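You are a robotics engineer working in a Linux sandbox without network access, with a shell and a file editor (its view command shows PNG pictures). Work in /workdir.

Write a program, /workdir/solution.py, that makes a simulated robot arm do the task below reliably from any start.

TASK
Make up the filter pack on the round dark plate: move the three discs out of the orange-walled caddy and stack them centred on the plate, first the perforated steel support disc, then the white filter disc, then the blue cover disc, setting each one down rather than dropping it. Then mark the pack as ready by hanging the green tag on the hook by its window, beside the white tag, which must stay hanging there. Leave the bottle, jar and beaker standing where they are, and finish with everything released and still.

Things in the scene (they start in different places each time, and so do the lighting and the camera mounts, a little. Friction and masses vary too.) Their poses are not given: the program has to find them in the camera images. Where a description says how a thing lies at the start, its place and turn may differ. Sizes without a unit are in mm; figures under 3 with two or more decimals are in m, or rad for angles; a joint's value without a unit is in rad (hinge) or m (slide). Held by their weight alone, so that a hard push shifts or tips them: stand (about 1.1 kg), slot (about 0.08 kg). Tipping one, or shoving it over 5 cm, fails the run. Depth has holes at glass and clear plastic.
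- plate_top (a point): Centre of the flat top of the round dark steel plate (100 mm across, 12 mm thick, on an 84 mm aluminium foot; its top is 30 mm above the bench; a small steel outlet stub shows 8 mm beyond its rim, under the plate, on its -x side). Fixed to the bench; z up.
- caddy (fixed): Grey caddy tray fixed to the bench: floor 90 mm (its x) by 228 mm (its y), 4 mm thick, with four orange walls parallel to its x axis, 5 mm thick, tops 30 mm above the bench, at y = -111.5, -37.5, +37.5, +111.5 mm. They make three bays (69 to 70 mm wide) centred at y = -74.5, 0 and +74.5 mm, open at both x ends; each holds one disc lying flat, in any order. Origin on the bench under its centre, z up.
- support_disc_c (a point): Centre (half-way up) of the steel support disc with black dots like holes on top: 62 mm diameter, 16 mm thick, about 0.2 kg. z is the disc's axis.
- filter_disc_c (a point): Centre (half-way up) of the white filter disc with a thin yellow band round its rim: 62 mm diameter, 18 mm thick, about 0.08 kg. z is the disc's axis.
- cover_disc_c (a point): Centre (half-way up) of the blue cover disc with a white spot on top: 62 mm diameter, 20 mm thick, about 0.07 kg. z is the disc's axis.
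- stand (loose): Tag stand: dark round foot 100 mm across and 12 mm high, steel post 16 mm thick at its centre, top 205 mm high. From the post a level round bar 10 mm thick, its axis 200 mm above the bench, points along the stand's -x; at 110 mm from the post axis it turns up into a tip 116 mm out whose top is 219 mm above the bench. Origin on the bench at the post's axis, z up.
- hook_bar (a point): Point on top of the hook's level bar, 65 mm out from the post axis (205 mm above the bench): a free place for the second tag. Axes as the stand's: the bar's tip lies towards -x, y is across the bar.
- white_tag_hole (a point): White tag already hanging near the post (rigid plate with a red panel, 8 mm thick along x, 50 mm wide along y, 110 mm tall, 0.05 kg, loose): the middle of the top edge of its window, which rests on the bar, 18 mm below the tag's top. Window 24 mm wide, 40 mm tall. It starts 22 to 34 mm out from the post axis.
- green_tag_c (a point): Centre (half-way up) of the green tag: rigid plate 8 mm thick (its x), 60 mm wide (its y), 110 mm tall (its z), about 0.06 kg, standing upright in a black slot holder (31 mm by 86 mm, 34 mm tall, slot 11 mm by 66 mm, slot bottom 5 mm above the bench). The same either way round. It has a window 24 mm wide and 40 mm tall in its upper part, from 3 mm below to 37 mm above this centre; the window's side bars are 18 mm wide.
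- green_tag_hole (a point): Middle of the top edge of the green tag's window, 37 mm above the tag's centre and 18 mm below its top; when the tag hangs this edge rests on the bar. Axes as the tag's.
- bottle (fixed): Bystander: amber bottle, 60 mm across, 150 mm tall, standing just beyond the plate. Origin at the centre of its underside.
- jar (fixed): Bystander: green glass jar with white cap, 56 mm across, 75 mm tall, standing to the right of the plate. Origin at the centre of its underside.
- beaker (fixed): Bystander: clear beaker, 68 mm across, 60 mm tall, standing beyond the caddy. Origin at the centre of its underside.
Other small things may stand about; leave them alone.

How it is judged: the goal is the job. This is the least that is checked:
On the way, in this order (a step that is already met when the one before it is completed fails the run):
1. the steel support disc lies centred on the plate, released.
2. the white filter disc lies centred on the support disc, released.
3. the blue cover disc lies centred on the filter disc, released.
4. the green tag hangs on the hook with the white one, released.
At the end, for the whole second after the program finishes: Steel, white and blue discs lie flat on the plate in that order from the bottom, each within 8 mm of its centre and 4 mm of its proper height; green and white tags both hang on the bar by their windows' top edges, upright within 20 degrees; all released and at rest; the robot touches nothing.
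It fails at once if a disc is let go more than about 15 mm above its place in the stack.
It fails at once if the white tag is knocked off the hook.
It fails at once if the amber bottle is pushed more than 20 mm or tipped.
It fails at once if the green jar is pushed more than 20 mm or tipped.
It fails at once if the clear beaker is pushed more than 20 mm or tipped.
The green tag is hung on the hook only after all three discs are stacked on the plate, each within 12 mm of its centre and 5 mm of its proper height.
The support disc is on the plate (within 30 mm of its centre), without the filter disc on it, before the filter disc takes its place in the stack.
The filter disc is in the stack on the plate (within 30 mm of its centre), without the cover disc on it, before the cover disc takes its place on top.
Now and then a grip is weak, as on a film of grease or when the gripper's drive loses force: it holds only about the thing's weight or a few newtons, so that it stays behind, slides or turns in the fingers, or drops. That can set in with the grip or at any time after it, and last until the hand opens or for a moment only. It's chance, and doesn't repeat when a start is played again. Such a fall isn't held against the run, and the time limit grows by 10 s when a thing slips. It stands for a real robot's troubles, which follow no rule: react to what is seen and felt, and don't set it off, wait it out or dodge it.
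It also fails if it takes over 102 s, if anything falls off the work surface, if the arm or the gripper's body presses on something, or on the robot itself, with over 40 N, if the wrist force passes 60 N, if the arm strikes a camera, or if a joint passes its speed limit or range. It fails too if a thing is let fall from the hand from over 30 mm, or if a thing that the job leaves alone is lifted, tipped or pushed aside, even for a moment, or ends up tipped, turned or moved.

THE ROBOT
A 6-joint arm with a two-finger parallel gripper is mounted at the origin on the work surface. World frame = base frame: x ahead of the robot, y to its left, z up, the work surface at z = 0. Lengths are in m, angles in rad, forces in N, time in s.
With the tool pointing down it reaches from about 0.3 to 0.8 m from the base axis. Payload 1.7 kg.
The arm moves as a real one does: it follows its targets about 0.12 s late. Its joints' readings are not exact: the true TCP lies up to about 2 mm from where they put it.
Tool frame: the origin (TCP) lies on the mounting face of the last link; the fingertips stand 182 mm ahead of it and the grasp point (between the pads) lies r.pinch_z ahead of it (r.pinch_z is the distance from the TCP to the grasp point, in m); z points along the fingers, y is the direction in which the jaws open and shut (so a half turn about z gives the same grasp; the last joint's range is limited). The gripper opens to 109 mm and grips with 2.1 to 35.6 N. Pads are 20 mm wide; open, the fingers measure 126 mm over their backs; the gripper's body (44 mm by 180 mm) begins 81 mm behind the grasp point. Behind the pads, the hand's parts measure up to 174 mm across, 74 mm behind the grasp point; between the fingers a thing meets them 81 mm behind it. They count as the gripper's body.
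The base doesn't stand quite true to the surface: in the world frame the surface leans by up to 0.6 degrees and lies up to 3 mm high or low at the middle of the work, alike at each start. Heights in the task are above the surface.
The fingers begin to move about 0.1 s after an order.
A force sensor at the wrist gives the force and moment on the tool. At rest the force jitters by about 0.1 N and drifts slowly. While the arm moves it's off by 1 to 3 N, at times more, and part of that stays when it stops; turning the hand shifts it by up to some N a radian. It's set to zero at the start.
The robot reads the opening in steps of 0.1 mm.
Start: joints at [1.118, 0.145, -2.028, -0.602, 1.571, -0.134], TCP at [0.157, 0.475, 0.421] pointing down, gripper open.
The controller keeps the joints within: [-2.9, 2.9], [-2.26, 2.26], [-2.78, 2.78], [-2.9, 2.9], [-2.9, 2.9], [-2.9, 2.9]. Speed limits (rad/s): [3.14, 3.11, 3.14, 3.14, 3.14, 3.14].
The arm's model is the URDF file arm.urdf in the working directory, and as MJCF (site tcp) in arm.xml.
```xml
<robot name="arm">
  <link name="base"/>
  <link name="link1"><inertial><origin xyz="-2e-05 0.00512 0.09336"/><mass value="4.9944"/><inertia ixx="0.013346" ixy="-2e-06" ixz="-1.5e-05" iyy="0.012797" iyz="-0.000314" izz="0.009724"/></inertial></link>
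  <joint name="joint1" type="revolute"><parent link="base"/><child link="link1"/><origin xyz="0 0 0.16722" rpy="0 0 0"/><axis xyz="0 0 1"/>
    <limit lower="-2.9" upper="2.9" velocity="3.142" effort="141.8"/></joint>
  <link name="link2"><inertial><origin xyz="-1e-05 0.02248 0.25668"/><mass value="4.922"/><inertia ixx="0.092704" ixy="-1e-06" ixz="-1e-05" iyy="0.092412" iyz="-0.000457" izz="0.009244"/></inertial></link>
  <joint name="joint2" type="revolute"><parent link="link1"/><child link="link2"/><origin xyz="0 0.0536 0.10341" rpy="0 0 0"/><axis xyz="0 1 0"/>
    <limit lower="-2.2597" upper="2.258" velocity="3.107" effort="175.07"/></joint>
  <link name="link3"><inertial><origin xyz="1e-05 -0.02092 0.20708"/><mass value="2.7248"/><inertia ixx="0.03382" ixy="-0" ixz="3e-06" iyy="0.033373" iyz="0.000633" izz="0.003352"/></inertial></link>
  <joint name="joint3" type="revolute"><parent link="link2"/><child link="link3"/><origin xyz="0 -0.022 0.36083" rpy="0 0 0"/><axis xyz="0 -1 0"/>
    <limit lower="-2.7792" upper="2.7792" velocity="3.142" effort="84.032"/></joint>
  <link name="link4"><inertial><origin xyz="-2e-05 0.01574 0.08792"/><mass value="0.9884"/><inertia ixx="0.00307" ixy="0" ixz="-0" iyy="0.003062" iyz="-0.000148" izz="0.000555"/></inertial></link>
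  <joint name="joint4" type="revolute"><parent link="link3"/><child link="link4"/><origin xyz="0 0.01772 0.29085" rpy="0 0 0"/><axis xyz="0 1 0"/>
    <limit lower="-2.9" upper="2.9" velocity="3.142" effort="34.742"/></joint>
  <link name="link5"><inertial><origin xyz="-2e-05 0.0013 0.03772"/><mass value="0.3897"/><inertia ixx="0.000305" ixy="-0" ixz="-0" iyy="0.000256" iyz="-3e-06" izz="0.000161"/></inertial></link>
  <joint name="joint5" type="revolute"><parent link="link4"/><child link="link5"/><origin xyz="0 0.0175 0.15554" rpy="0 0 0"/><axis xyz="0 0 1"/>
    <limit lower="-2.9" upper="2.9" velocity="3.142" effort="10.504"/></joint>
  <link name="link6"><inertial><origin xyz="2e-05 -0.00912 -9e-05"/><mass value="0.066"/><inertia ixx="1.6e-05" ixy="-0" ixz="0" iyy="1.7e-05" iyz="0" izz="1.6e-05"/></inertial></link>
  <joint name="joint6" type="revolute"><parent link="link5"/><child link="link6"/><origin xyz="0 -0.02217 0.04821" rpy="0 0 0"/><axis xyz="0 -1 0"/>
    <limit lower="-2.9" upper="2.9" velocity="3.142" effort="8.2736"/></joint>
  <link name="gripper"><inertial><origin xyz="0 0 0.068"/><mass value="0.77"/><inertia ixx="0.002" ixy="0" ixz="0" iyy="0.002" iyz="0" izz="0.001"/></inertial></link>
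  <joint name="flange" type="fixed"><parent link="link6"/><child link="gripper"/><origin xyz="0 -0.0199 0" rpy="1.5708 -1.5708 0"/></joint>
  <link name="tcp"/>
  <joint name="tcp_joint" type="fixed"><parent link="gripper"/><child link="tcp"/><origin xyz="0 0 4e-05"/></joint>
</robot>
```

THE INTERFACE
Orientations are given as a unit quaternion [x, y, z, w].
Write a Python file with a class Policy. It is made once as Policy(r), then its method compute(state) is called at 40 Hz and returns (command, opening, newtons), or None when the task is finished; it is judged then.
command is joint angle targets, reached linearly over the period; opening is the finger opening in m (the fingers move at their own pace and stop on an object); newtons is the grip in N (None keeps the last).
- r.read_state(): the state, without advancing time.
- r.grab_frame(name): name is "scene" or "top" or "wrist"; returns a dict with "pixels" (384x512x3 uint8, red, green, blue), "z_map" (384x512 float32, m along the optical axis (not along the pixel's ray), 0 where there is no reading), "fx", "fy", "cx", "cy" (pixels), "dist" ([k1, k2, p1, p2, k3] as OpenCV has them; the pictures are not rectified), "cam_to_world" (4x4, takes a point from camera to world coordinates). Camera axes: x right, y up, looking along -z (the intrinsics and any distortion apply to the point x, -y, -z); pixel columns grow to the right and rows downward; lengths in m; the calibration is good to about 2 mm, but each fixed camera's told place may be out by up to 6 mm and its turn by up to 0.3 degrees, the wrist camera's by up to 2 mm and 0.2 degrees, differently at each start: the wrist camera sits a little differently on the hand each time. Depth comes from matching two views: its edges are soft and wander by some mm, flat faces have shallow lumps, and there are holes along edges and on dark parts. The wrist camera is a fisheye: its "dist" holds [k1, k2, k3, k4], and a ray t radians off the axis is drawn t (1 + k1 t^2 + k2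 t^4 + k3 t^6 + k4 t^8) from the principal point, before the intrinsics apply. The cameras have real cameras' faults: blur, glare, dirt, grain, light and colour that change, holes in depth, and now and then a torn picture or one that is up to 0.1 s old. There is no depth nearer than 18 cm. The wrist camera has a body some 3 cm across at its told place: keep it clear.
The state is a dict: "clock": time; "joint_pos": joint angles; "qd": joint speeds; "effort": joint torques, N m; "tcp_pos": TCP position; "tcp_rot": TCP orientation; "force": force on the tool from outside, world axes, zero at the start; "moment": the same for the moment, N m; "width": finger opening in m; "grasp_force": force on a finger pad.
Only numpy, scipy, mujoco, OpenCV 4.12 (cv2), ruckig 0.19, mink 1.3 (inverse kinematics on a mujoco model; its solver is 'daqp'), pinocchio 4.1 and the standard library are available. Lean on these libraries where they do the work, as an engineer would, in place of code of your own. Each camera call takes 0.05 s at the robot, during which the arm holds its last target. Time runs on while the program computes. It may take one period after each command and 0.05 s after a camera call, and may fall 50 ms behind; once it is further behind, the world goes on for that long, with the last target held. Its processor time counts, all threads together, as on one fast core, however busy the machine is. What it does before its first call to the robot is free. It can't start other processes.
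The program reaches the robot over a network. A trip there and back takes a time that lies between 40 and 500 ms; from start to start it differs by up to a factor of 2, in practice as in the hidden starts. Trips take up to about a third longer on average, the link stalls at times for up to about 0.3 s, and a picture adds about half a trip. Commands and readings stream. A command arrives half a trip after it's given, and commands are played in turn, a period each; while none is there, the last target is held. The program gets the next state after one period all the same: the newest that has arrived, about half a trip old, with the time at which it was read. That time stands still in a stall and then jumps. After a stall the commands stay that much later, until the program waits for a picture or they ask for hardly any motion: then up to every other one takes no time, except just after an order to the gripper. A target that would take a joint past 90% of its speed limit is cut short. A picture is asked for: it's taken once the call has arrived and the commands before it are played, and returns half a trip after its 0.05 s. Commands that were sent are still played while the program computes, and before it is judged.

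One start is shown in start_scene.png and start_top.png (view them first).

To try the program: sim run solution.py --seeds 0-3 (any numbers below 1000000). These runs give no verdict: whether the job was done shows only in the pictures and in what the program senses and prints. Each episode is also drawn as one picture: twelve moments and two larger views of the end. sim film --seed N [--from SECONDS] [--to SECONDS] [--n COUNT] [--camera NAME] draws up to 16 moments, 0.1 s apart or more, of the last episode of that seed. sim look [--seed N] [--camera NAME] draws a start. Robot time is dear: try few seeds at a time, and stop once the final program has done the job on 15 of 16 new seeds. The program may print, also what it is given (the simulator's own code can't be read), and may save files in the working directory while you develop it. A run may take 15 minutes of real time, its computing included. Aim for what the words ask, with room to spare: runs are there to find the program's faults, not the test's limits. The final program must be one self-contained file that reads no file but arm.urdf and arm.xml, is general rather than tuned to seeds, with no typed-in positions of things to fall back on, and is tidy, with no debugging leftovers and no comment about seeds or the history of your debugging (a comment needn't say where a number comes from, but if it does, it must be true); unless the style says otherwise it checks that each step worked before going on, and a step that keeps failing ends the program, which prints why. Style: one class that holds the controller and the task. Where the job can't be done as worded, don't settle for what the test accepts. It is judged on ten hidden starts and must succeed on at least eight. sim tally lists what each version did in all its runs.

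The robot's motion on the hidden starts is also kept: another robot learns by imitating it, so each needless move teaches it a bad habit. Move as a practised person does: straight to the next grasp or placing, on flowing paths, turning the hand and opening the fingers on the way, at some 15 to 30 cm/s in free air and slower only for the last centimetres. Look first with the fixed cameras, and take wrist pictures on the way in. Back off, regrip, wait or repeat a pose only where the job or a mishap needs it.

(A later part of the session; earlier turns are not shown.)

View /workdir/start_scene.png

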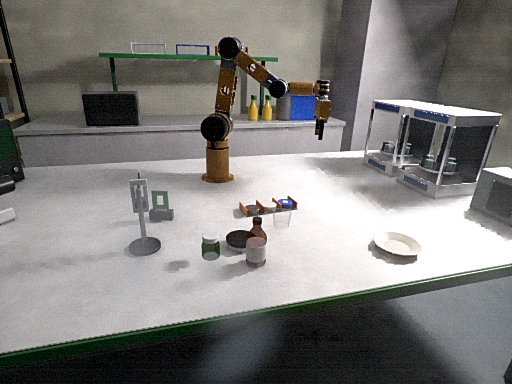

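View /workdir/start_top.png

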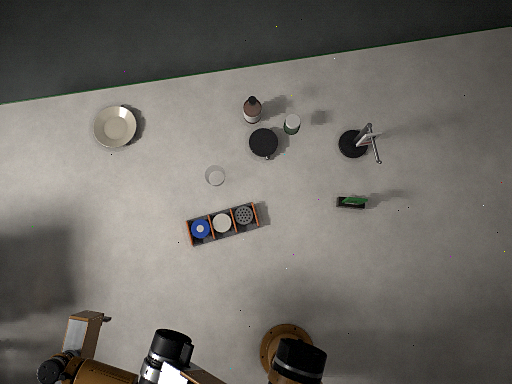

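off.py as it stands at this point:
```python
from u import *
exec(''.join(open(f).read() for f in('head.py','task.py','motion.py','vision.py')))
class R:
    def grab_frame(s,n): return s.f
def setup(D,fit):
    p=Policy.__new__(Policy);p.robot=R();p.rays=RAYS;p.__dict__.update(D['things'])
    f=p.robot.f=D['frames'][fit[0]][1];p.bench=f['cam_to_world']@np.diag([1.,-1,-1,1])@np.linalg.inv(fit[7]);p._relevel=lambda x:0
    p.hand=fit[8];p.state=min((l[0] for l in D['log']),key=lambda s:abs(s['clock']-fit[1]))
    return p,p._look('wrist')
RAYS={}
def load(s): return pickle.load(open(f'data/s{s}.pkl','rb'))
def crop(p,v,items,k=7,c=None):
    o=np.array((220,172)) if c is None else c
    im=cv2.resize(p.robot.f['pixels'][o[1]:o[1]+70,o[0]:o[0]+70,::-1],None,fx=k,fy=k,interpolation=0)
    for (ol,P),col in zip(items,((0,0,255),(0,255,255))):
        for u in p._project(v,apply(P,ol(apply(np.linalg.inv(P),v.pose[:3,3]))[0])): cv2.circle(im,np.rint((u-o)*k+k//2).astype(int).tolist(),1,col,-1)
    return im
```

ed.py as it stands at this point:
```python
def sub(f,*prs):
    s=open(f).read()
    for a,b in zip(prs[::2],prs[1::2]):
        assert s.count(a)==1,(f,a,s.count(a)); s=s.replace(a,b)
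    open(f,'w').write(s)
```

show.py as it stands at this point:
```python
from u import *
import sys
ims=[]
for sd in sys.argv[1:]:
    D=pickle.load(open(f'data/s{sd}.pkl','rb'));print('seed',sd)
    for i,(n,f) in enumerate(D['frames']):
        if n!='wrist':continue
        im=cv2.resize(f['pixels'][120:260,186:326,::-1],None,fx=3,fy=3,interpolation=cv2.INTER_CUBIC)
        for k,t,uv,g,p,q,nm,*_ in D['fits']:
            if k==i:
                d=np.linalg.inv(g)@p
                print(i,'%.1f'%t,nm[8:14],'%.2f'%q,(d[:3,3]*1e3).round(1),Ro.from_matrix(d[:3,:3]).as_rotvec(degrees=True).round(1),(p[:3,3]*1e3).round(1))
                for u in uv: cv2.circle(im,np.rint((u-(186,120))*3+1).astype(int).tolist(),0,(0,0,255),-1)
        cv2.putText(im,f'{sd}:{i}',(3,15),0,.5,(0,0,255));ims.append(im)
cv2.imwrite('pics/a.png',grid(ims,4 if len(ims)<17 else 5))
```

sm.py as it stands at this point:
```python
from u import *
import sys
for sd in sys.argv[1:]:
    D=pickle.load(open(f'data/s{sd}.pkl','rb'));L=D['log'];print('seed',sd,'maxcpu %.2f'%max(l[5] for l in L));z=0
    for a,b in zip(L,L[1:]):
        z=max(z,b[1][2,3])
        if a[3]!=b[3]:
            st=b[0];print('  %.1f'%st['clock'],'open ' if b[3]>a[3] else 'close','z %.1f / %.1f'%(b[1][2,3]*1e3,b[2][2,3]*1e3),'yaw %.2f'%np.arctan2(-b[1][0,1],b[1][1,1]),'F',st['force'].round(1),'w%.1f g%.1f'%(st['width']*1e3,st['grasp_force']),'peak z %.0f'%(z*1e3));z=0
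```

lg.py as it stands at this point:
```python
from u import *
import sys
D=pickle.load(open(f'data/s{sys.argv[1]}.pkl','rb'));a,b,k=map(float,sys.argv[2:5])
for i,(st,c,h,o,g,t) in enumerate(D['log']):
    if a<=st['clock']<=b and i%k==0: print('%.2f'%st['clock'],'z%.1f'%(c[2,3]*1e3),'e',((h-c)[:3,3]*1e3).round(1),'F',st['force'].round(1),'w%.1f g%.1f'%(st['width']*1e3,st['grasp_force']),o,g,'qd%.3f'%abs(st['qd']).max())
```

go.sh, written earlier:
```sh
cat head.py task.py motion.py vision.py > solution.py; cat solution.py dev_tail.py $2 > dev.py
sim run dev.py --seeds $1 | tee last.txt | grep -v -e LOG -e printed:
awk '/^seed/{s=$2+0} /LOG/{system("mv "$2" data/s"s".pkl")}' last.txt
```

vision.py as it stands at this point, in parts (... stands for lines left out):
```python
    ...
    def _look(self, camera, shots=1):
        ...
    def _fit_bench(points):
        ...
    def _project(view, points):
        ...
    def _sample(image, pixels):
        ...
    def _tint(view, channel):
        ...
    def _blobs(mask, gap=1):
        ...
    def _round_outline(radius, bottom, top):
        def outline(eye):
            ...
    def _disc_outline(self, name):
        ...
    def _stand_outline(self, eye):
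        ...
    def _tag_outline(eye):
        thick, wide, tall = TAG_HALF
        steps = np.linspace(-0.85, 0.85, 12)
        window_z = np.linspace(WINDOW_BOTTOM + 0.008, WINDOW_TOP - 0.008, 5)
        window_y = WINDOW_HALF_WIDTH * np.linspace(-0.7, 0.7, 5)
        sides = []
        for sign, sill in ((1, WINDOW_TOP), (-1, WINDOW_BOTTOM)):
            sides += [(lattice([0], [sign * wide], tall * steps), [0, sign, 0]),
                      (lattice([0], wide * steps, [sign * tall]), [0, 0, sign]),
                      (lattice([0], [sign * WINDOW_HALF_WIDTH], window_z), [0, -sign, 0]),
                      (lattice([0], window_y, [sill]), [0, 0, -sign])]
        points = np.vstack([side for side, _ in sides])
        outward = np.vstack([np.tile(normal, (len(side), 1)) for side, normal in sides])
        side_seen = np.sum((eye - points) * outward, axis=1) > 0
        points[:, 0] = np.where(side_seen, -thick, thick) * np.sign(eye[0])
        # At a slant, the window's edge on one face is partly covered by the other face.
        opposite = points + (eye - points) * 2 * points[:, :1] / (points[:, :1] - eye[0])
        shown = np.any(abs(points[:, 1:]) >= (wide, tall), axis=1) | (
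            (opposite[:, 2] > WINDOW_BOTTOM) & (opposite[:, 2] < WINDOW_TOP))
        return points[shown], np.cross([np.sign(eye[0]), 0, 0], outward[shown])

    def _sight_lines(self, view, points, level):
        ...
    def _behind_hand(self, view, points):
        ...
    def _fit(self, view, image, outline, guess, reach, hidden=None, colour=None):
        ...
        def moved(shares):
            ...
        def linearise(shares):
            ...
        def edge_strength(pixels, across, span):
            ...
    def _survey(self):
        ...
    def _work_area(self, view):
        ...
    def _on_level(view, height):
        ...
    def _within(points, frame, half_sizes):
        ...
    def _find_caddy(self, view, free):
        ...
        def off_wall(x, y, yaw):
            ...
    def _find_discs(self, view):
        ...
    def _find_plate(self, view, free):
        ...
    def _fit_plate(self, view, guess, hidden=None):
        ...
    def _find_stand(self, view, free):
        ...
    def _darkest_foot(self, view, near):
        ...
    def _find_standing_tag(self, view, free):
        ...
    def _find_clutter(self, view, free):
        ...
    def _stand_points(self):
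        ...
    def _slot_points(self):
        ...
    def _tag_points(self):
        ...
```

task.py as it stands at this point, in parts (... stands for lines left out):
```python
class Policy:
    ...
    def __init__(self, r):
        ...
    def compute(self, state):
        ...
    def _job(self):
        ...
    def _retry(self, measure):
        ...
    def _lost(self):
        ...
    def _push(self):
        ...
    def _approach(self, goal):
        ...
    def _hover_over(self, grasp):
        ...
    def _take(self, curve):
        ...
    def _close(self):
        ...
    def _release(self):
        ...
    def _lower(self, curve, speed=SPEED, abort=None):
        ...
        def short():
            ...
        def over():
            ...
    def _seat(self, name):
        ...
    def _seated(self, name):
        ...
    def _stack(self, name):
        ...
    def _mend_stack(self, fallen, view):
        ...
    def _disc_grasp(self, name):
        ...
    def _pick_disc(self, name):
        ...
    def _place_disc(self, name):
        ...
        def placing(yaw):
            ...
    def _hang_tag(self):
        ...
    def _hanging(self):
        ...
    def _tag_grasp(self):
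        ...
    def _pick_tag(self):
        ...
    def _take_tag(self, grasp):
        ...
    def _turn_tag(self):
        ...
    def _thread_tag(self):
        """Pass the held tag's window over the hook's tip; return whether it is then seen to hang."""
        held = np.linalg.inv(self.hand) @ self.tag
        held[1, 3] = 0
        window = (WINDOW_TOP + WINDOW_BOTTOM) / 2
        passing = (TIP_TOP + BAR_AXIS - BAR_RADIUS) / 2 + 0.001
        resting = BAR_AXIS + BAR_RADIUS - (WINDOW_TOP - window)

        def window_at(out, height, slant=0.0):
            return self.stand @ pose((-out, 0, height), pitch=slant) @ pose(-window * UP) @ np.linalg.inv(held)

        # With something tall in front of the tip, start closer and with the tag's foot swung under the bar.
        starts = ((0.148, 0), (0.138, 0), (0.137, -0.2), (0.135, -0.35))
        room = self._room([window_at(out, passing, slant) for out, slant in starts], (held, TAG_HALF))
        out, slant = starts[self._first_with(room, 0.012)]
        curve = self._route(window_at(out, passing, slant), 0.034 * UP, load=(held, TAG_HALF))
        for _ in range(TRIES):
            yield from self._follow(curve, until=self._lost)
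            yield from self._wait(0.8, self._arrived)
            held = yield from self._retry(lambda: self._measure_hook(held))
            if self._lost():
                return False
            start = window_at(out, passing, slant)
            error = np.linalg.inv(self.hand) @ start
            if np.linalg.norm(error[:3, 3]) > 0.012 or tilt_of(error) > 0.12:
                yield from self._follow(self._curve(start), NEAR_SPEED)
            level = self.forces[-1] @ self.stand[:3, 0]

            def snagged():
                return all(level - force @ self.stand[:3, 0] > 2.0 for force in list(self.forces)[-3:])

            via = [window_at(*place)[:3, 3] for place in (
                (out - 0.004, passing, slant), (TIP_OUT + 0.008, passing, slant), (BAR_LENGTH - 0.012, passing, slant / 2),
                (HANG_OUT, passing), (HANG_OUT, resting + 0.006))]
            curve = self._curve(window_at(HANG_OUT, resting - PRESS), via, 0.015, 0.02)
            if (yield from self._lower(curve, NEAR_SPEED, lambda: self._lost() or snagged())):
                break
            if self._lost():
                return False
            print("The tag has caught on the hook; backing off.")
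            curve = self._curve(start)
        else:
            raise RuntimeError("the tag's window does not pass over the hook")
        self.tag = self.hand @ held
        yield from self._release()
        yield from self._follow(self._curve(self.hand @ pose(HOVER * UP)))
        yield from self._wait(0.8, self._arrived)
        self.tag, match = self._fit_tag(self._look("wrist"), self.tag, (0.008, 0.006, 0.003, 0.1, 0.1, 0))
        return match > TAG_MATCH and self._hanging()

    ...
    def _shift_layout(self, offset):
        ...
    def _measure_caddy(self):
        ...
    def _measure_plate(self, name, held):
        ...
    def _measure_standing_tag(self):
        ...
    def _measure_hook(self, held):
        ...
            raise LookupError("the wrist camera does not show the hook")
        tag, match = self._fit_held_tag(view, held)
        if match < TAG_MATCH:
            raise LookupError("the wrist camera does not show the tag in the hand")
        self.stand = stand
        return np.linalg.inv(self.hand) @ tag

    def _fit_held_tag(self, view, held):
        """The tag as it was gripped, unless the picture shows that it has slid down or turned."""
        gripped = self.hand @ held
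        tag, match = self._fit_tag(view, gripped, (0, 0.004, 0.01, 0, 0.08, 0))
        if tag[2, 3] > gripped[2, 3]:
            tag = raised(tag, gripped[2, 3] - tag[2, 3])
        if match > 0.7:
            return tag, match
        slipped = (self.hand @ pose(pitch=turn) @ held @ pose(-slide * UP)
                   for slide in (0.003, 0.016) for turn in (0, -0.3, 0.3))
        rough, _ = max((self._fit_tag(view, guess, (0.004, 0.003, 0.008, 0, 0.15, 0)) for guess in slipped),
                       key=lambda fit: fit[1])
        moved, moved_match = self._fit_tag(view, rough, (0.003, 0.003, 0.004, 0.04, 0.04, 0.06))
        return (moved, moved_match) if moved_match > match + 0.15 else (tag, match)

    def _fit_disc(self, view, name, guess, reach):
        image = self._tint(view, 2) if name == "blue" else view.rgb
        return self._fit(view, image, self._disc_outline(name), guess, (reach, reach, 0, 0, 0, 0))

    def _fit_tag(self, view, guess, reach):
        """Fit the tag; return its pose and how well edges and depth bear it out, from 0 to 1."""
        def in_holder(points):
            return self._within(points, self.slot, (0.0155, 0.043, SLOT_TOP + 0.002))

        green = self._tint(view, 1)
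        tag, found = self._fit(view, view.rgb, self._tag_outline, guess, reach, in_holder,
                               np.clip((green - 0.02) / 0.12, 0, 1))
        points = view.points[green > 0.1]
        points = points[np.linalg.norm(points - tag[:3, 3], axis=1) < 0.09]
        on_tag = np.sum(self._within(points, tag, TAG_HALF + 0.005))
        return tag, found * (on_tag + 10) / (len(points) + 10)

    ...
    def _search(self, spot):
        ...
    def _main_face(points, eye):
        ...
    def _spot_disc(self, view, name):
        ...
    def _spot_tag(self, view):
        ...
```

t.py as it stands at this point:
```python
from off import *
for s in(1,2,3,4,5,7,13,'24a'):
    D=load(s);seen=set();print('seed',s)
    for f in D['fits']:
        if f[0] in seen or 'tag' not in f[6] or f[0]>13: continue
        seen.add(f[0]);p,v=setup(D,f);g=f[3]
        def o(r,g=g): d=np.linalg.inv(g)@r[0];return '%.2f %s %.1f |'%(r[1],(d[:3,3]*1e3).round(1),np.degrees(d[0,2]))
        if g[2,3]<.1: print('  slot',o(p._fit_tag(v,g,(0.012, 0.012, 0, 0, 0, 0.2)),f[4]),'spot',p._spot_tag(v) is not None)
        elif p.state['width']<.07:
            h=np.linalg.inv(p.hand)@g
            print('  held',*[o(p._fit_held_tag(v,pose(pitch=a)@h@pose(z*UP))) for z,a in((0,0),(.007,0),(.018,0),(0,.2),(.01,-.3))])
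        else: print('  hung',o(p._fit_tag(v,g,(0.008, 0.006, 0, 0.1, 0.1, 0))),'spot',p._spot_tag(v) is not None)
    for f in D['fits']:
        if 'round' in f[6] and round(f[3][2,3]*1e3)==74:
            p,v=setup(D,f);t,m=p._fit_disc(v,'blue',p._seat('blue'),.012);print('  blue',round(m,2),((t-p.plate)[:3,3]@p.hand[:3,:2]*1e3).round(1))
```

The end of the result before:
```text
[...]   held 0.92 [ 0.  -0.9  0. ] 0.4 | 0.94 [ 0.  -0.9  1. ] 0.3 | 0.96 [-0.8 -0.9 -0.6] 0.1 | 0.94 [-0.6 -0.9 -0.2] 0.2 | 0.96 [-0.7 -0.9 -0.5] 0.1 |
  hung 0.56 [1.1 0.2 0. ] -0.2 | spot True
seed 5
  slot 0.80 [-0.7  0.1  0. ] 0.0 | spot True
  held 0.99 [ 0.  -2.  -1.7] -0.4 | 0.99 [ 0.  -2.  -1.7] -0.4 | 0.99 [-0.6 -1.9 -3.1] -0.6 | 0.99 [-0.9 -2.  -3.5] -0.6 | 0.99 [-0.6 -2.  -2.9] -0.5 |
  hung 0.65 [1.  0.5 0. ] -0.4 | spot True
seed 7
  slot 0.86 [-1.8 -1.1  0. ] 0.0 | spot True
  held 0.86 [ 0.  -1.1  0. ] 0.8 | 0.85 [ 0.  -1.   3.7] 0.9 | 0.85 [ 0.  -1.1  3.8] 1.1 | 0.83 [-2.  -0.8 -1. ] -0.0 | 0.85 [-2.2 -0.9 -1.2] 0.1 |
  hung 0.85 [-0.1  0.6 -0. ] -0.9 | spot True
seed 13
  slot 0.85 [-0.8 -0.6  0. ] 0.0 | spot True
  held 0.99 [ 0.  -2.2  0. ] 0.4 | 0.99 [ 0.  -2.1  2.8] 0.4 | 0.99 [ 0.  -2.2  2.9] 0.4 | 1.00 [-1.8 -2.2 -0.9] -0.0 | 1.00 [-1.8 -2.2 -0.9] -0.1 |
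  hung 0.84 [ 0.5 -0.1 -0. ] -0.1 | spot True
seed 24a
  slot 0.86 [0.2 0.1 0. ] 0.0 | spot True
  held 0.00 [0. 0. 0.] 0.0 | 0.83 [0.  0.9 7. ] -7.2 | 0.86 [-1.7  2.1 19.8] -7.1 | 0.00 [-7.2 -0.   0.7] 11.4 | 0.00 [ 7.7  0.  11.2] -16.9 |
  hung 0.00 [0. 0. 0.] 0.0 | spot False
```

```bash
cd /workdir; cat > t2.py <<'E'
from off import *
D=load('24a');F=[f for f in D['fits'] if f[0]==8]
p,v=setup(D,F[0]);c=np.array((220,185));g=F[1][3]
t,m=p._fit_tag(v,g,(0,.004,.02,0,.15,0));print(m,np.linalg.inv(g)@t)
T=lambda c:cv2.resize(cv2.applyColorMap((p._tint(v,1)[c[1]:c[1]+70,c[0]:c[0]+70]*800).clip(0,255).astype('u1'),20),(490,490),interpolation=0)
ims=[crop(p,v,[(p._tag_outline,g),(p._tag_outline,t)],c=c),T(c)]
D=load(2);f=D['fits'][-1];p,v=setup(D,f);t,m=p._fit_tag(v,f[3],(0.008, 0.006, 0, 0.1, 0.1, 0));c=np.array((220,160))
ims+=[crop(p,v,[(p._tag_outline,t)],c=c),T(c)]
P=v.points[p._tint(v,1)>.1];P=apply(np.linalg.inv(t),P[np.linalg.norm(P-t[:3,3],axis=1)<.09]);print(len(P),np.percentile(P,[2,10,25,50,75,90,98],axis=0).T)
cv2.imwrite('pics/a.png',grid(ims,4))
E
python t2.py
```

View /workdir/pics/a.png

```text
0.8320101046553591 [[ 0.9914 -0.     -0.1305  0.    ]
 [-0.      1.      0.      0.0011]
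 [ 0.1305 -0.      0.9914  0.0147]
 [ 0.      0.      0.      1.    ]]
277 [[-0.007   0.0019  0.004   0.006   0.0068  0.0071  0.0076]
 [-0.0276 -0.0253 -0.0207 -0.012   0.0062  0.0177  0.0244]
 [-0.0098  0.0182  0.0443  0.059   0.061   0.0615  0.0621]]
```

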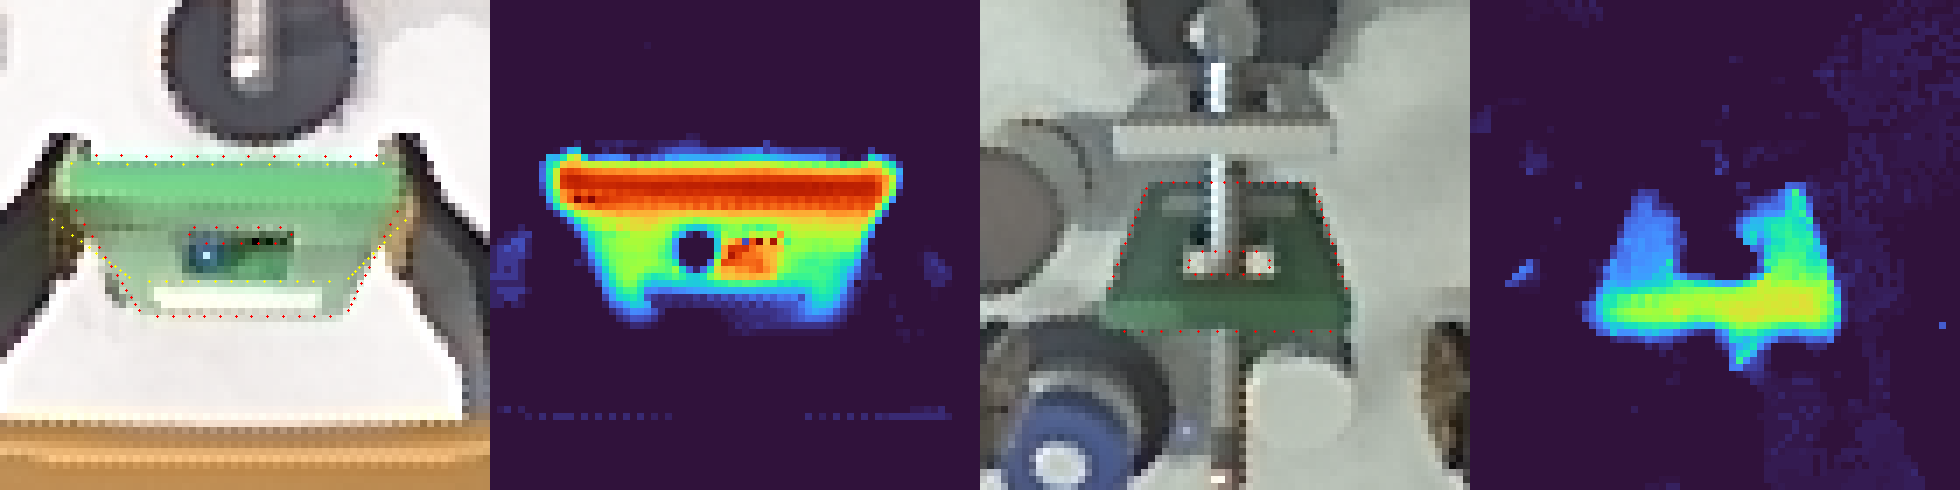

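```bash
cd /workdir; python - <<'E'
from ed import sub
sub('vision.py',"        return points[shown],","        if abs(unit(eye)[0]) < 0.6:  # and the label merges with the tag's lower edge\n            shown &= points[:, 2] > -tall\n        return points[shown],")
s=open('task.py').read()
a=s.index("    def _fit_held_tag");b=s.index("    def _fit_disc")
s=s[:a]+'''    def _fit_held_tag(self, view, held):
        """The tag in the fingers: depth shows how far it has turned, its outline how far it has slid."""
        gripped = self.hand @ held
        pivot = pose(np.linalg.inv(held)[2, 3] * UP)
        points = apply(np.linalg.inv(gripped @ pivot), view.points[self._tint(view, 1) > 0.06])
        lever = np.hypot(points[:, 0], points[:, 2])
        face = (lever > 0.035) & (lever < 0.12) & (abs(abs(points[:, 1]) - 0.02) < 0.007)
        if face.sum() >= 10:
            bearing = np.arctan2(-points[face, 0], -points[face, 2])
            eye = apply(np.linalg.inv(gripped @ pivot @ pose(pitch=np.median(bearing))), view.pose[:3, 3])
            turn = np.median(bearing + np.sign(eye[0]) * TAG_HALF[0] / lever[face])
            if abs(turn) > 0.06:
                gripped = gripped @ pivot @ pose(pitch=turn) @ np.linalg.inv(pivot)
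        tag, match = self._fit_tag(view, gripped, (0, 0.004, 0.01, 0, 0, 0))
        slid, slid_match = self._fit_tag(view, gripped @ pose(-0.016 * UP), (0, 0.004, 0.007, 0, 0, 0))
        if slid_match > match + 0.1:
            return slid, slid_match
        return raised(tag, min(gripped[2, 3] - tag[2, 3], 0)), match  # it cannot have slid upwards

'''+s[b:]
s=s.replace("TAG_HALF + 0.005))","TAG_HALF + 0.008))").replace("(0.008, 0.006, 0.003, 0.1, 0.1, 0)","(0.008, 0.006, 0, 0.1, 0, 0.1)")
s=s.replace("        self.tag = self.hand @ held\n        yield from self._release()","        self.tag = window_at(HANG_OUT, resting) @ held\n        yield from self._release()")
open('task.py','w').write(s)
sub('t.py',"(0.008, 0.006, 0, 0.1, 0.1, 0)","(0.008, 0.006, 0, 0.1, 0, 0.1)","        else: print('  hung'","        else: g[2,3]=.168;print('  hung'")
E
python t.py | grep -v blue; bash go.sh 6,12,24; python show.py 6 12 24 | grep -v round_; python sm.py 6 12 24 | grep -v close
```

View /workdir/pics/a.png

```text
seed 1
  slot 0.55 [-0.2  1.2  0. ] 0.0 | spot True
  held 0.97 [ 0.   0.1 -0. ] 0.0 | 0.97 [-0.   0.1  1.9] 0.0 | 0.97 [-0.   0.1  1.9] 0.0 | 0.97 [-0.8  0.1  0. ] 1.3 | 0.95 [-0.8  0.2  2.1] 1.3 |
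  hung 0.88 [0.9 0.3 0. ] -0.0 | spot True
  hung 0.92 [0.9 0.2 0. ] -0.0 | spot True
seed 2
  slot 0.78 [-0.5 -0.1  0. ] 0.0 | spot True
  held 0.86 [ 0.  -2.3  0. ] 0.0 | 0.86 [ 0.  -2.4  0.5] 0.0 | 0.86 [ 0.  -2.3  0.5] 0.0 | 0.85 [-0.7 -2.5  0. ] 1.1 | 0.85 [-0.7 -2.4  0.6] 1.1 |
  hung 0.83 [2.9 0.4 0. ] -0.0 | spot True
seed 3
  slot 0.78 [-0.7 -0.1  0. ] 0.0 | spot True
  held 0.96 [-0.  -1.1 -0. ] -0.0 | 0.96 [-0.  -1.1  2.8] -0.0 | 0.96 [-0.  -1.1  2.8] -0.0 | 0.97 [-1. -1.  0.] 1.7 | 0.97 [-1.  -1.   3.1] 1.7 |
  hung 0.95 [2.9 0.3 0. ] 0.0 | spot True
seed 4
  slot 0.91 [-0.5  0.   0. ] 0.0 | spot True
  held 0.95 [ 0.  -1.1  0. ] 0.0 | 0.92 [ 0.  -1.   0.7] 0.0 | 0.92 [ 0.  -1.   0.6] 0.0 | 0.90 [-0.9 -0.8  0. ] 1.5 | 0.88 [-0.9 -0.8  1. ] 1.5 |
  hung 0.92 [ 3.7 -0.1  0. ] -0.0 | spot True
seed 5
  slot 0.82 [-0.7  0.1  0. ] 0.0 | spot True
  held 0.99 [ 0.  -1.9 -1.1] 0.0 | 0.99 [-0.  -1.9 -1. ] 0.0 | 0.99 [-0.  -1.9 -1.1] 0.0 | 0.99 [-0.6 -1.9 -1.2] 1.0 | 0.99 [-0.6 -1.9 -1.1] 1.0 |
  hung 0.91 [3.6 0.4 0. ] -0.0 | spot True
seed 7
  slot 0.87 [-1.8 -1.1  0. ] 0.0 | spot True
  held 0.97 [ 0.  -1.1  0. ] 0.0 | 0.97 [ 0.  -1.1  2.7] 0.0 | 0.97 [ 0.  -1.1  2.6] 0.0 | 1.00 [-1.6 -0.7  0. ] 2.8 | 1.00 [-1.6 -0.8  3.3] 2.8 |
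  hung 0.88 [-0.5  0.4 -0. ] 0.0 | spot True
seed 13
  slot 0.87 [-0.8 -0.6  0. ] 0.0 | spot True
  held 1.00 [ 0.  -2.2  0. ] 0.0 | 1.00 [ 0.  -2.2  2.4] 0.0 | 1.00 [ 0.  -2.2  2.4] 0.0 | 1.00 [-0.8 -2.1  0. ] 1.3 | 1.00 [-0.8 -2.1  2.7] 1.3 |
  hung 0.90 [ 0.8 -0.1 -0. ] -0.0 | spot True
seed 24a
  slot 0.86 [0.2 0.1 0. ] 0.0 | spot True
  held 0.80 [ 0.   0.9 -1.6] 0.0 | 0.78 [ 0.   0.9 -1.8] 0.0 | 0.78 [ 0.   0.9 -1.7] 0.0 | 0.76 [-0.6  0.7 -1.8] 1.0 | 0.76 [-0.6  0.6 -1.8] 1.0 |
  hung 0.00 [0. 0. 0.] 0.0 | spot False
seed 6: ran (32.12 s, 0.1 s of it while the program computed)
  peaks (forces smoothed over 0.04 s; joint_speed as a share of its limit): {'wrist_N': 27.47, 'joint_speed': 0.37}
    Done: the discs are stacked and the green tag hangs on the hook.
seed 12: ran (32.78 s, 0.17 s of it while the program computed)
  peaks (forces smoothed over 0.04 s; joint_speed as a share of its limit): {'wrist_N': 10.36, 'joint_speed': 0.38}
    Done: the discs are stacked and the green tag hangs on the hook.
seed 24: ran (33.03 s, 0.14 s of it while the program computed)
  peaks (forces smoothed over 0.04 s; joint_speed as a share of its limit): {'wrist_N': 5.15, 'joint_speed': 0.51}
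    Done: the discs are stacked and the green tag hangs on the hook.
seed 6 drawn, picture: /workdir/pics/film_39_6.png
seed 12 drawn, picture: /workdir/pics/film_39_12.png
seed 24 drawn, picture: /workdir/pics/film_39_24.png
3 run
seed 6
2 2.9 measur 0.85 [4.3 5.8 0. ] [0. 0. 0.] [489.6 373.5   0. ]
7 24.2 tag_ou 0.86 [-3.  2.  0.] [0.  0.  1.2] [ 425.2 -199.2   60. ]
8 27.2 stand_ 0.70 [-2.2 -3.9  0. ] [ 0.   0.  -2.3] [ 603.8 -298.6    0. ]
8 27.2 tag_ou 0.98 [ 0.  -0.7 -0. ] [-0. -0.  0.] [ 460.5 -325.6  190.9]
8 27.2 tag_ou 0.00 [0. 0. 0.] [-0. -0.  0.] [ 460.4 -324.9  174.9]
9 30.5 tag_ou 0.86 [0.5 0.1 0. ] [ 2.  -0.  -0.4] [ 537.2 -309.8  168. ]
seed 12
2 3.0 measur 0.94 [-0.5  0.6  0. ] [0. 0. 0.] [479.7 324.2   0. ]
7 24.2 tag_ou 0.68 [ 2.3 -3.   0. ] [ 0.   0.  -0.6] [ 364.  -222.1   60. ]
8 27.8 stand_ 0.77 [ 2.8 -1.7  0. ] [0.  0.  1.6] [ 674.3 -170.3    0. ]
8 27.8 tag_ou 0.81 [ 0.  -1.4  2.3] [-0.  0. -0.] [ 546.6 -133.9  194.2]
8 27.8 tag_ou 0.00 [ 0. -0.  0.] [-0.  0. -0.] [ 553.1 -134.3  177. ]
9 31.3 tag_ou 0.90 [0.5 0.3 0. ] [-0.5  0.  -0.3] [ 609.  -153.5  168. ]
seed 24
2 2.7 measur 0.68 [ 5.9 -2.8  0. ] [0. 0. 0.] [446.4 367.9   0. ]
7 24.6 tag_ou 0.93 [ 5.7 -5.9  0. ] [0.  0.  1.5] [ 487.8 -298.3   60. ]
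8 27.7 stand_ 0.79 [ 4.6 -5.3  0. ] [ 0.  0. -2.] [ 582.4 -348.3    0. ]
8 27.7 tag_ou 0.80 [ 0.   0.6 -2.1] [-0. -0. -0.] [ 435.9 -305.2  188.8]
8 27.7 tag_ou 0.00 [-0.  0.  0.] [-0. -0. -0.] [ 435.7 -305.7  174.9]
9 31.4 tag_ou 0.77 [ 0.  -0.8  0. ] [-1.1  0.  -0.6] [ 516.8 -330.1  168. ]
seed 6 maxcpu 0.29
  8.1 open  z 44.2 / 45.3 yaw 1.14 F [-2.3  0.2  4.5] w61.4 g25.0 peak z 103
  15.0 open  z 61.2 / 65.1 yaw 1.44 F [-0.4  0.  13.4] w61.7 g6.0 peak z 102
  21.1 open  z 78.2 / 79.4 yaw 1.44 F [-2.4  0.4  6.7] w61.5 g25.0 peak z 118
  29.3 open  z 203.0 / 203.8 yaw 0.17 F [-0.6  0.1  2.2] w59.8 g25.0 peak z 241
seed 12 maxcpu 0.27
  7.9 open  z 44.2 / 45.2 yaw 1.96 F [-1.8  0.9  5.8] w61.4 g25.0 peak z 103
  14.5 open  z 60.2 / 62.1 yaw 1.36 F [-2.1  1.6  9.3] w61.4 g25.0 peak z 102
  21.5 open  z 78.2 / 79.9 yaw 1.36 F [-1.2  0.5  6.3] w61.5 g25.0 peak z 118
  30.1 open  z 202.7 / 203.7 yaw -0.25 F [-0.9  0.6  2.6] w59.8 g25.0 peak z 291
seed 24 maxcpu 0.28
  7.9 open  z 44.2 / 45.0 yaw 0.74 F [-1.2  0.7  3.8] w61.5 g25.0 peak z 103
  14.0 open  z 60.2 / 61.6 yaw 0.94 F [-0.7  0.4  2.6] w61.5 g25.0 peak z 102
  20.9 open  z 78.2 / 79.7 yaw 1.04 F [-0.9 -0.1  2.1] w61.5 g25.0 peak z 118
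  30.2 open  z 203.1 / 203.7 yaw -0.28 F [-0.6  0.7  2.3] w59.8 g25.0 peak z 229
```

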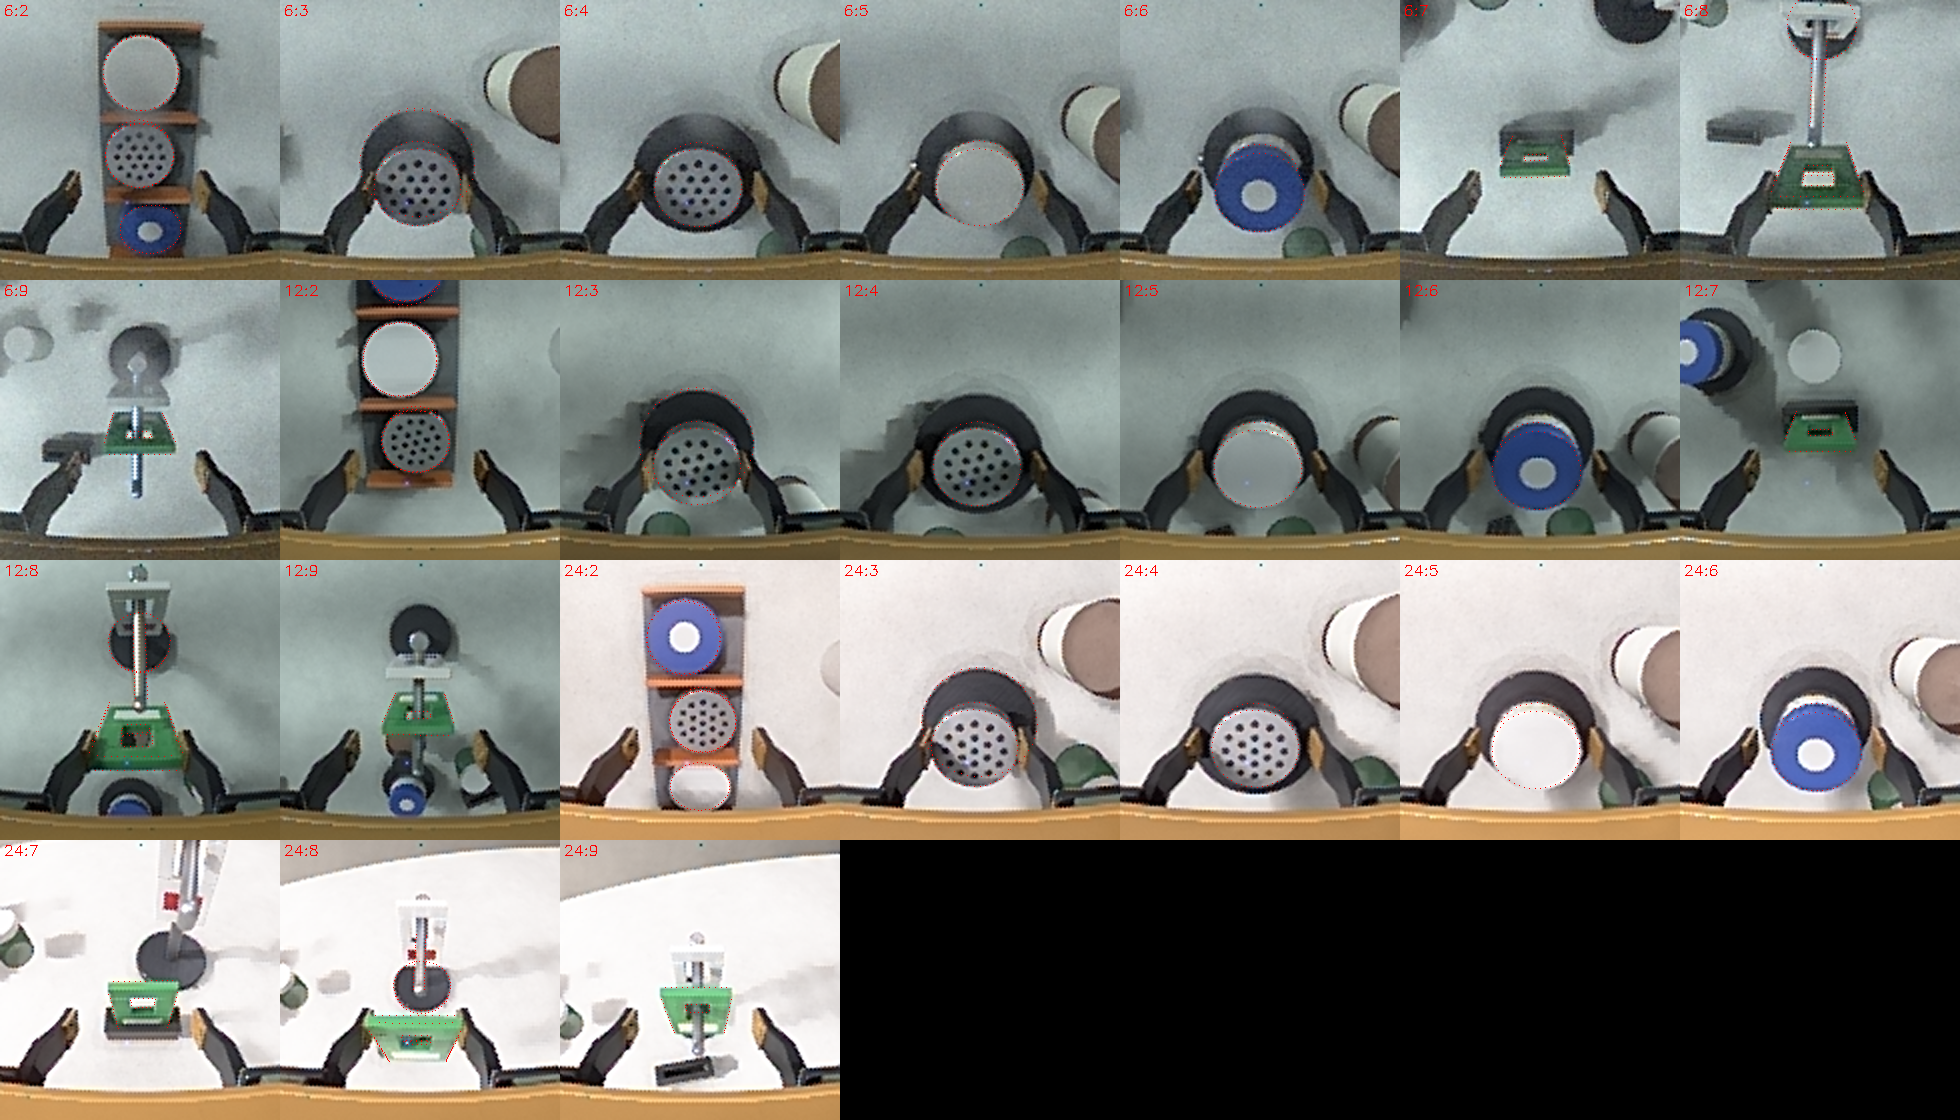

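```bash
cd /workdir; python lg.py 6 10.9 13.9 6 | cut -c1-100;python lg.py 6 13.9 15.4 2 | cut -c1-100; cat > t2.py <<'E'
from off import *
ims=[]
for s in(1,2,3,4,5,6,7,12,13,24):
    D=load(s);f=[f for f in D['fits'] if 'stand' in f[6]][0];p,v=setup(D,f)
    g=apply(f[4],lattice(np.arange(0,-.13,-.0004),np.arange(.03,-.03,-.0004),[.2]));u=p._project(v,g).reshape(325,-1,2)
    a=p._sample(p.robot.f['pixels'][...,::-1].copy(),u);h=np.where(np.isnan(v.height),128,(v.height>.18)*255).astype('u1');b=cv2.cvtColor(p._sample(h,u),8)
    im=np.vstack([a,b]);im[::6,[62,87]]=(0,0,255);ims.append(im)
cv2.imwrite('pics/a.png',grid(ims,10))
E
python t2.py; sim tally
```

View /workdir/pics/a.png

```text
10.95 z54.2 e [  3.3 -21.8  18.6] F [-0.9  0.2  0.4] w84.0 g0.0 0.084 25.0 qd0.364
11.10 z35.2 e [ 0.6 -3.7 30.9] F [-0.6  0.8  0.9] w84.0 g0.0 0.084 25.0 qd0.208
11.25 z23.1 e [-0.7 -0.9 26.1] F [-0.1 -0.2  0.2] w84.0 g0.0 0.084 25.0 qd0.303
11.40 z19.2 e [-1.2 -1.4 10.4] F [-0.5  0.3 -0.2] w84.0 g0.0 0.084 25.0 qd0.228
11.55 z19.2 e [-0.6 -1.1  0.6] F [-0.1  0.1  0.1] w84.0 g0.0 0.04 25.0 qd0.083
11.70 z19.2 e [ 0.1 -0.6 -0.2] F [0.1 0.2 0.3] w84.0 g0.0 0.04 25.0 qd0.016
11.85 z19.2 e [ 0.3 -0.3  0. ] F [0.1 0.2 0.4] w67.0 g0.0 0.04 25.0 qd0.004
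12.00 z22.3 e [ 0.1 -0.1 -3.1] F [-0.3 -0.1 -0.1] w61.4 g25.0 0.04 25.0 qd0.004
12.15 z41.9 e [ -0.   -0.1 -22.8] F [ 0.2 -0.2 -0.1] w61.4 g25.0 0.04 25.0 qd0.002
12.30 z64.6 e [  0.3   0.4 -40.6] F [ 0.1 -0.1 -1.4] w61.4 g25.0 0.04 25.0 qd0.260
12.45 z78.6 e [  0.1  13.5 -29.5] F [-0.2  0.2 -0.7] w61.4 g25.0 0.04 25.0 qd0.392
12.60 z88.0 e [ -5.4  48.3 -16.2] F [-0.   0.2 -0.1] w61.4 g25.0 0.04 25.0 qd0.271
12.75 z93.3 e [-12.   70.5 -11.8] F [-1.6  0.9 -0.3] w61.4 g25.0 0.04 25.0 qd0.446
12.90 z96.6 e [-13.4  73.5  -8.2] F [-1.   0.6 -0.9] w61.4 g25.0 0.04 25.0 qd0.528
13.05 z98.8 e [-12.8  73.6  -5.1] F [ 0.9 -0.2 -1.6] w61.4 g25.0 0.04 25.0 qd0.472
13.20 z100.3 e [-12.7  73.6  -3.7] F [-0.2  1.  -1.2] w61.4 g25.0 0.04 25.0 qd0.454
13.35 z101.3 e [-12.6  73.7  -2.8] F [-0.3 -0.7 -1. ] w61.4 g25.0 0.04 25.0 qd0.473
13.50 z101.9 e [-12.4  73.8  -2.1] F [-0.9  0.6 -1.1] w61.4 g25.0 0.04 25.0 qd0.489
13.65 z102.0 e [-12.3  73.9  -1.3] F [-0.   0.1 -1.4] w61.6 g14.0 0.04 25.0 qd0.498
13.80 z101.3 e [-12.1  73.7  -0.1] F [ 0.4 -0.2 -0.1] w61.0 g25.0 0.04 25.0 qd0.503
13.90 z100.2 e [-11.5  70.7   1.1] F [-0.7 -0.1 -0.2] w61.0 g25.0 0.04 25.0 qd0.505
13.95 z99.4 e [-10.9  67.4   1.8] F [-0.5  0.1 -0.9] w61.0 g25.0 0.04 25.0 qd0.505
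14.00 z98.5 e [-10.1  62.9   2.8] F [-1.2  0.6 -1.9] w61.0 g25.0 0.04 25.0 qd0.500
14.05 z97.4 e [-9.2 57.3  4.1] F [ 0.2 -0.2 -0.8] w61.0 g25.0 0.04 25.0 qd0.483
14.10 z96.1 e [-8.6 51.1  5.6] F [-1.  -0.4 -0.4] w61.0 g25.0 0.04 25.0 qd0.453
14.15 z94.5 e [-8.2 44.4  7. ] F [0.  0.1 0.7] w61.0 g25.0 0.04 25.0 qd0.410
14.20 z92.4 e [-7.9 37.3  8.1] F [-0.1 -0.   0.3] w61.0 g25.0 0.04 25.0 qd0.364
14.25 z89.4 e [-6.9 29.5 10.2] F [-0.  -0.8 -0.6] w61.0 g25.0 0.04 25.0 qd0.315
14.30 z84.8 e [-5.6 21.7 13.8] F [-0.6 -0.3 -0.4] w61.0 g25.0 0.04 25.0 qd0.274
14.35 z79.2 e [-3.9 14.6 18.3] F [-0.3 -0.7 -0. ] w61.0 g25.0 0.04 25.0 qd0.226
14.40 z74.1 e [-2.5  8.8 21.8] F [-0.9 -0.6 -0.6] w61.0 g25.0 0.04 25.0 qd0.173
14.45 z70.1 e [-1.4  4.6 23.6] F [-0.6  0.4 -0.7] w61.0 g25.0 0.04 25.0 qd0.168
14.50 z67.3 e [-0.6  2.1 23.3] F [ 0.3 -0.7 -0.2] w61.0 g25.0 0.04 25.0 qd0.235
14.55 z65.6 e [ 0.1  1.1 20.9] F [-0.1 -0.3 -0.1] w61.0 g25.0 0.04 25.0 qd0.293
14.60 z64.3 e [ 0.6  0.9 17.1] F [-0.1 -0.1 -0.7] w61.0 g25.0 0.04 25.0 qd0.302
14.65 z63.0 e [ 0.7  0.8 12.9] F [ 0.1 -0.3 -0.8] w61.0 g25.0 0.04 25.0 qd0.283
14.70 z61.8 e [0.7 0.7 9.3] F [ 0.5 -0.4 -0.9] w61.0 g25.0 0.04 25.0 qd0.225
14.75 z61.2 e [0.8 0.7 6.5] F [-8.6  1.2 22.3] w61.0 g25.0 0.04 25.0 qd0.163
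14.80 z61.2 e [2.6 0.5 6.5] F [-5.8  0.9 21.7] w61.0 g25.0 0.04 6.0 qd0.167
14.85 z61.2 e [3.4 0.4 6.5] F [-7.7  0.9 25.4] w61.0 g25.0 0.04 6.0 qd0.101
14.90 z61.2 e [4.1 0.3 6.5] F [-9.   1.5 29.7] w61.0 g25.0 0.04 6.0 qd0.099
14.95 z61.2 e [3.7 0.3 5.1] F [-1.5 -0.3 13.9] w61.6 g6.0 0.04 6.0 qd0.077
15.00 z61.2 e [3.7 0.3 4.1] F [-0.7  0.2 13.3] w61.7 g6.0 0.04 6.0 qd0.042
15.05 z61.2 e [3.7 0.3 3.7] F [ 0.  -0.2 13.1] w61.7 g6.0 0.084 6.0 qd0.016
15.10 z61.2 e [3.7 0.3 3.7] F [-0.3  0.2 12.9] w61.7 g6.0 0.084 6.0 qd0.002
15.15 z61.2 e [3.7 0.3 3.6] F [-0.3  0.  12.6] w61.7 g6.0 0.084 6.0 qd0.001
15.20 z61.2 e [3.7 0.4 3.7] F [-0.1  0.4 12.7] w61.7 g6.0 0.084 6.0 qd0.001
15.25 z61.2 e [3.7 0.3 3.6] F [-0.2 -0.  12.7] w61.7 g6.0 0.084 6.0 qd0.001
15.30 z61.2 e [3.2 0.4 3. ] F [-0.2 -0.1  1. ] w65.1 g0.0 0.084 6.0 qd0.011
version 1, probe.py: 12 runs, on seeds 0-11; peak wrist force 0 N, highest fall 0 mm, largest shift of a thing to be left alone 0 mm
version 2, probe.py: 16 runs, on seeds 12-27; peak wrist force 0 N, highest fall 0 mm, largest shift of a thing to be left alone 0 mm
version 3, dev.py: 1 runs, on seeds 1; peak wrist force 8 N, highest fall 0 mm, largest shift of a thing to be left alone 1 mm
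version 4, dev.py: 4 runs, on seeds 2-5; peak wrist force 12 N, highest fall 0 mm, largest shift of a thing to be left alone 2 mm
version 5, dev.py: 3 runs, on seeds 7,13,24; peak wrist force 9 N, highest fall 10 mm, largest shift of a thing to be left alone 4 mm
version 6, dev.py: 3 runs, on seeds 6,12,24; peak wrist force 28 N, highest fall 0 mm, largest shift of a thing to be left alone 3 mm
The program as it stands hasn't run.
```

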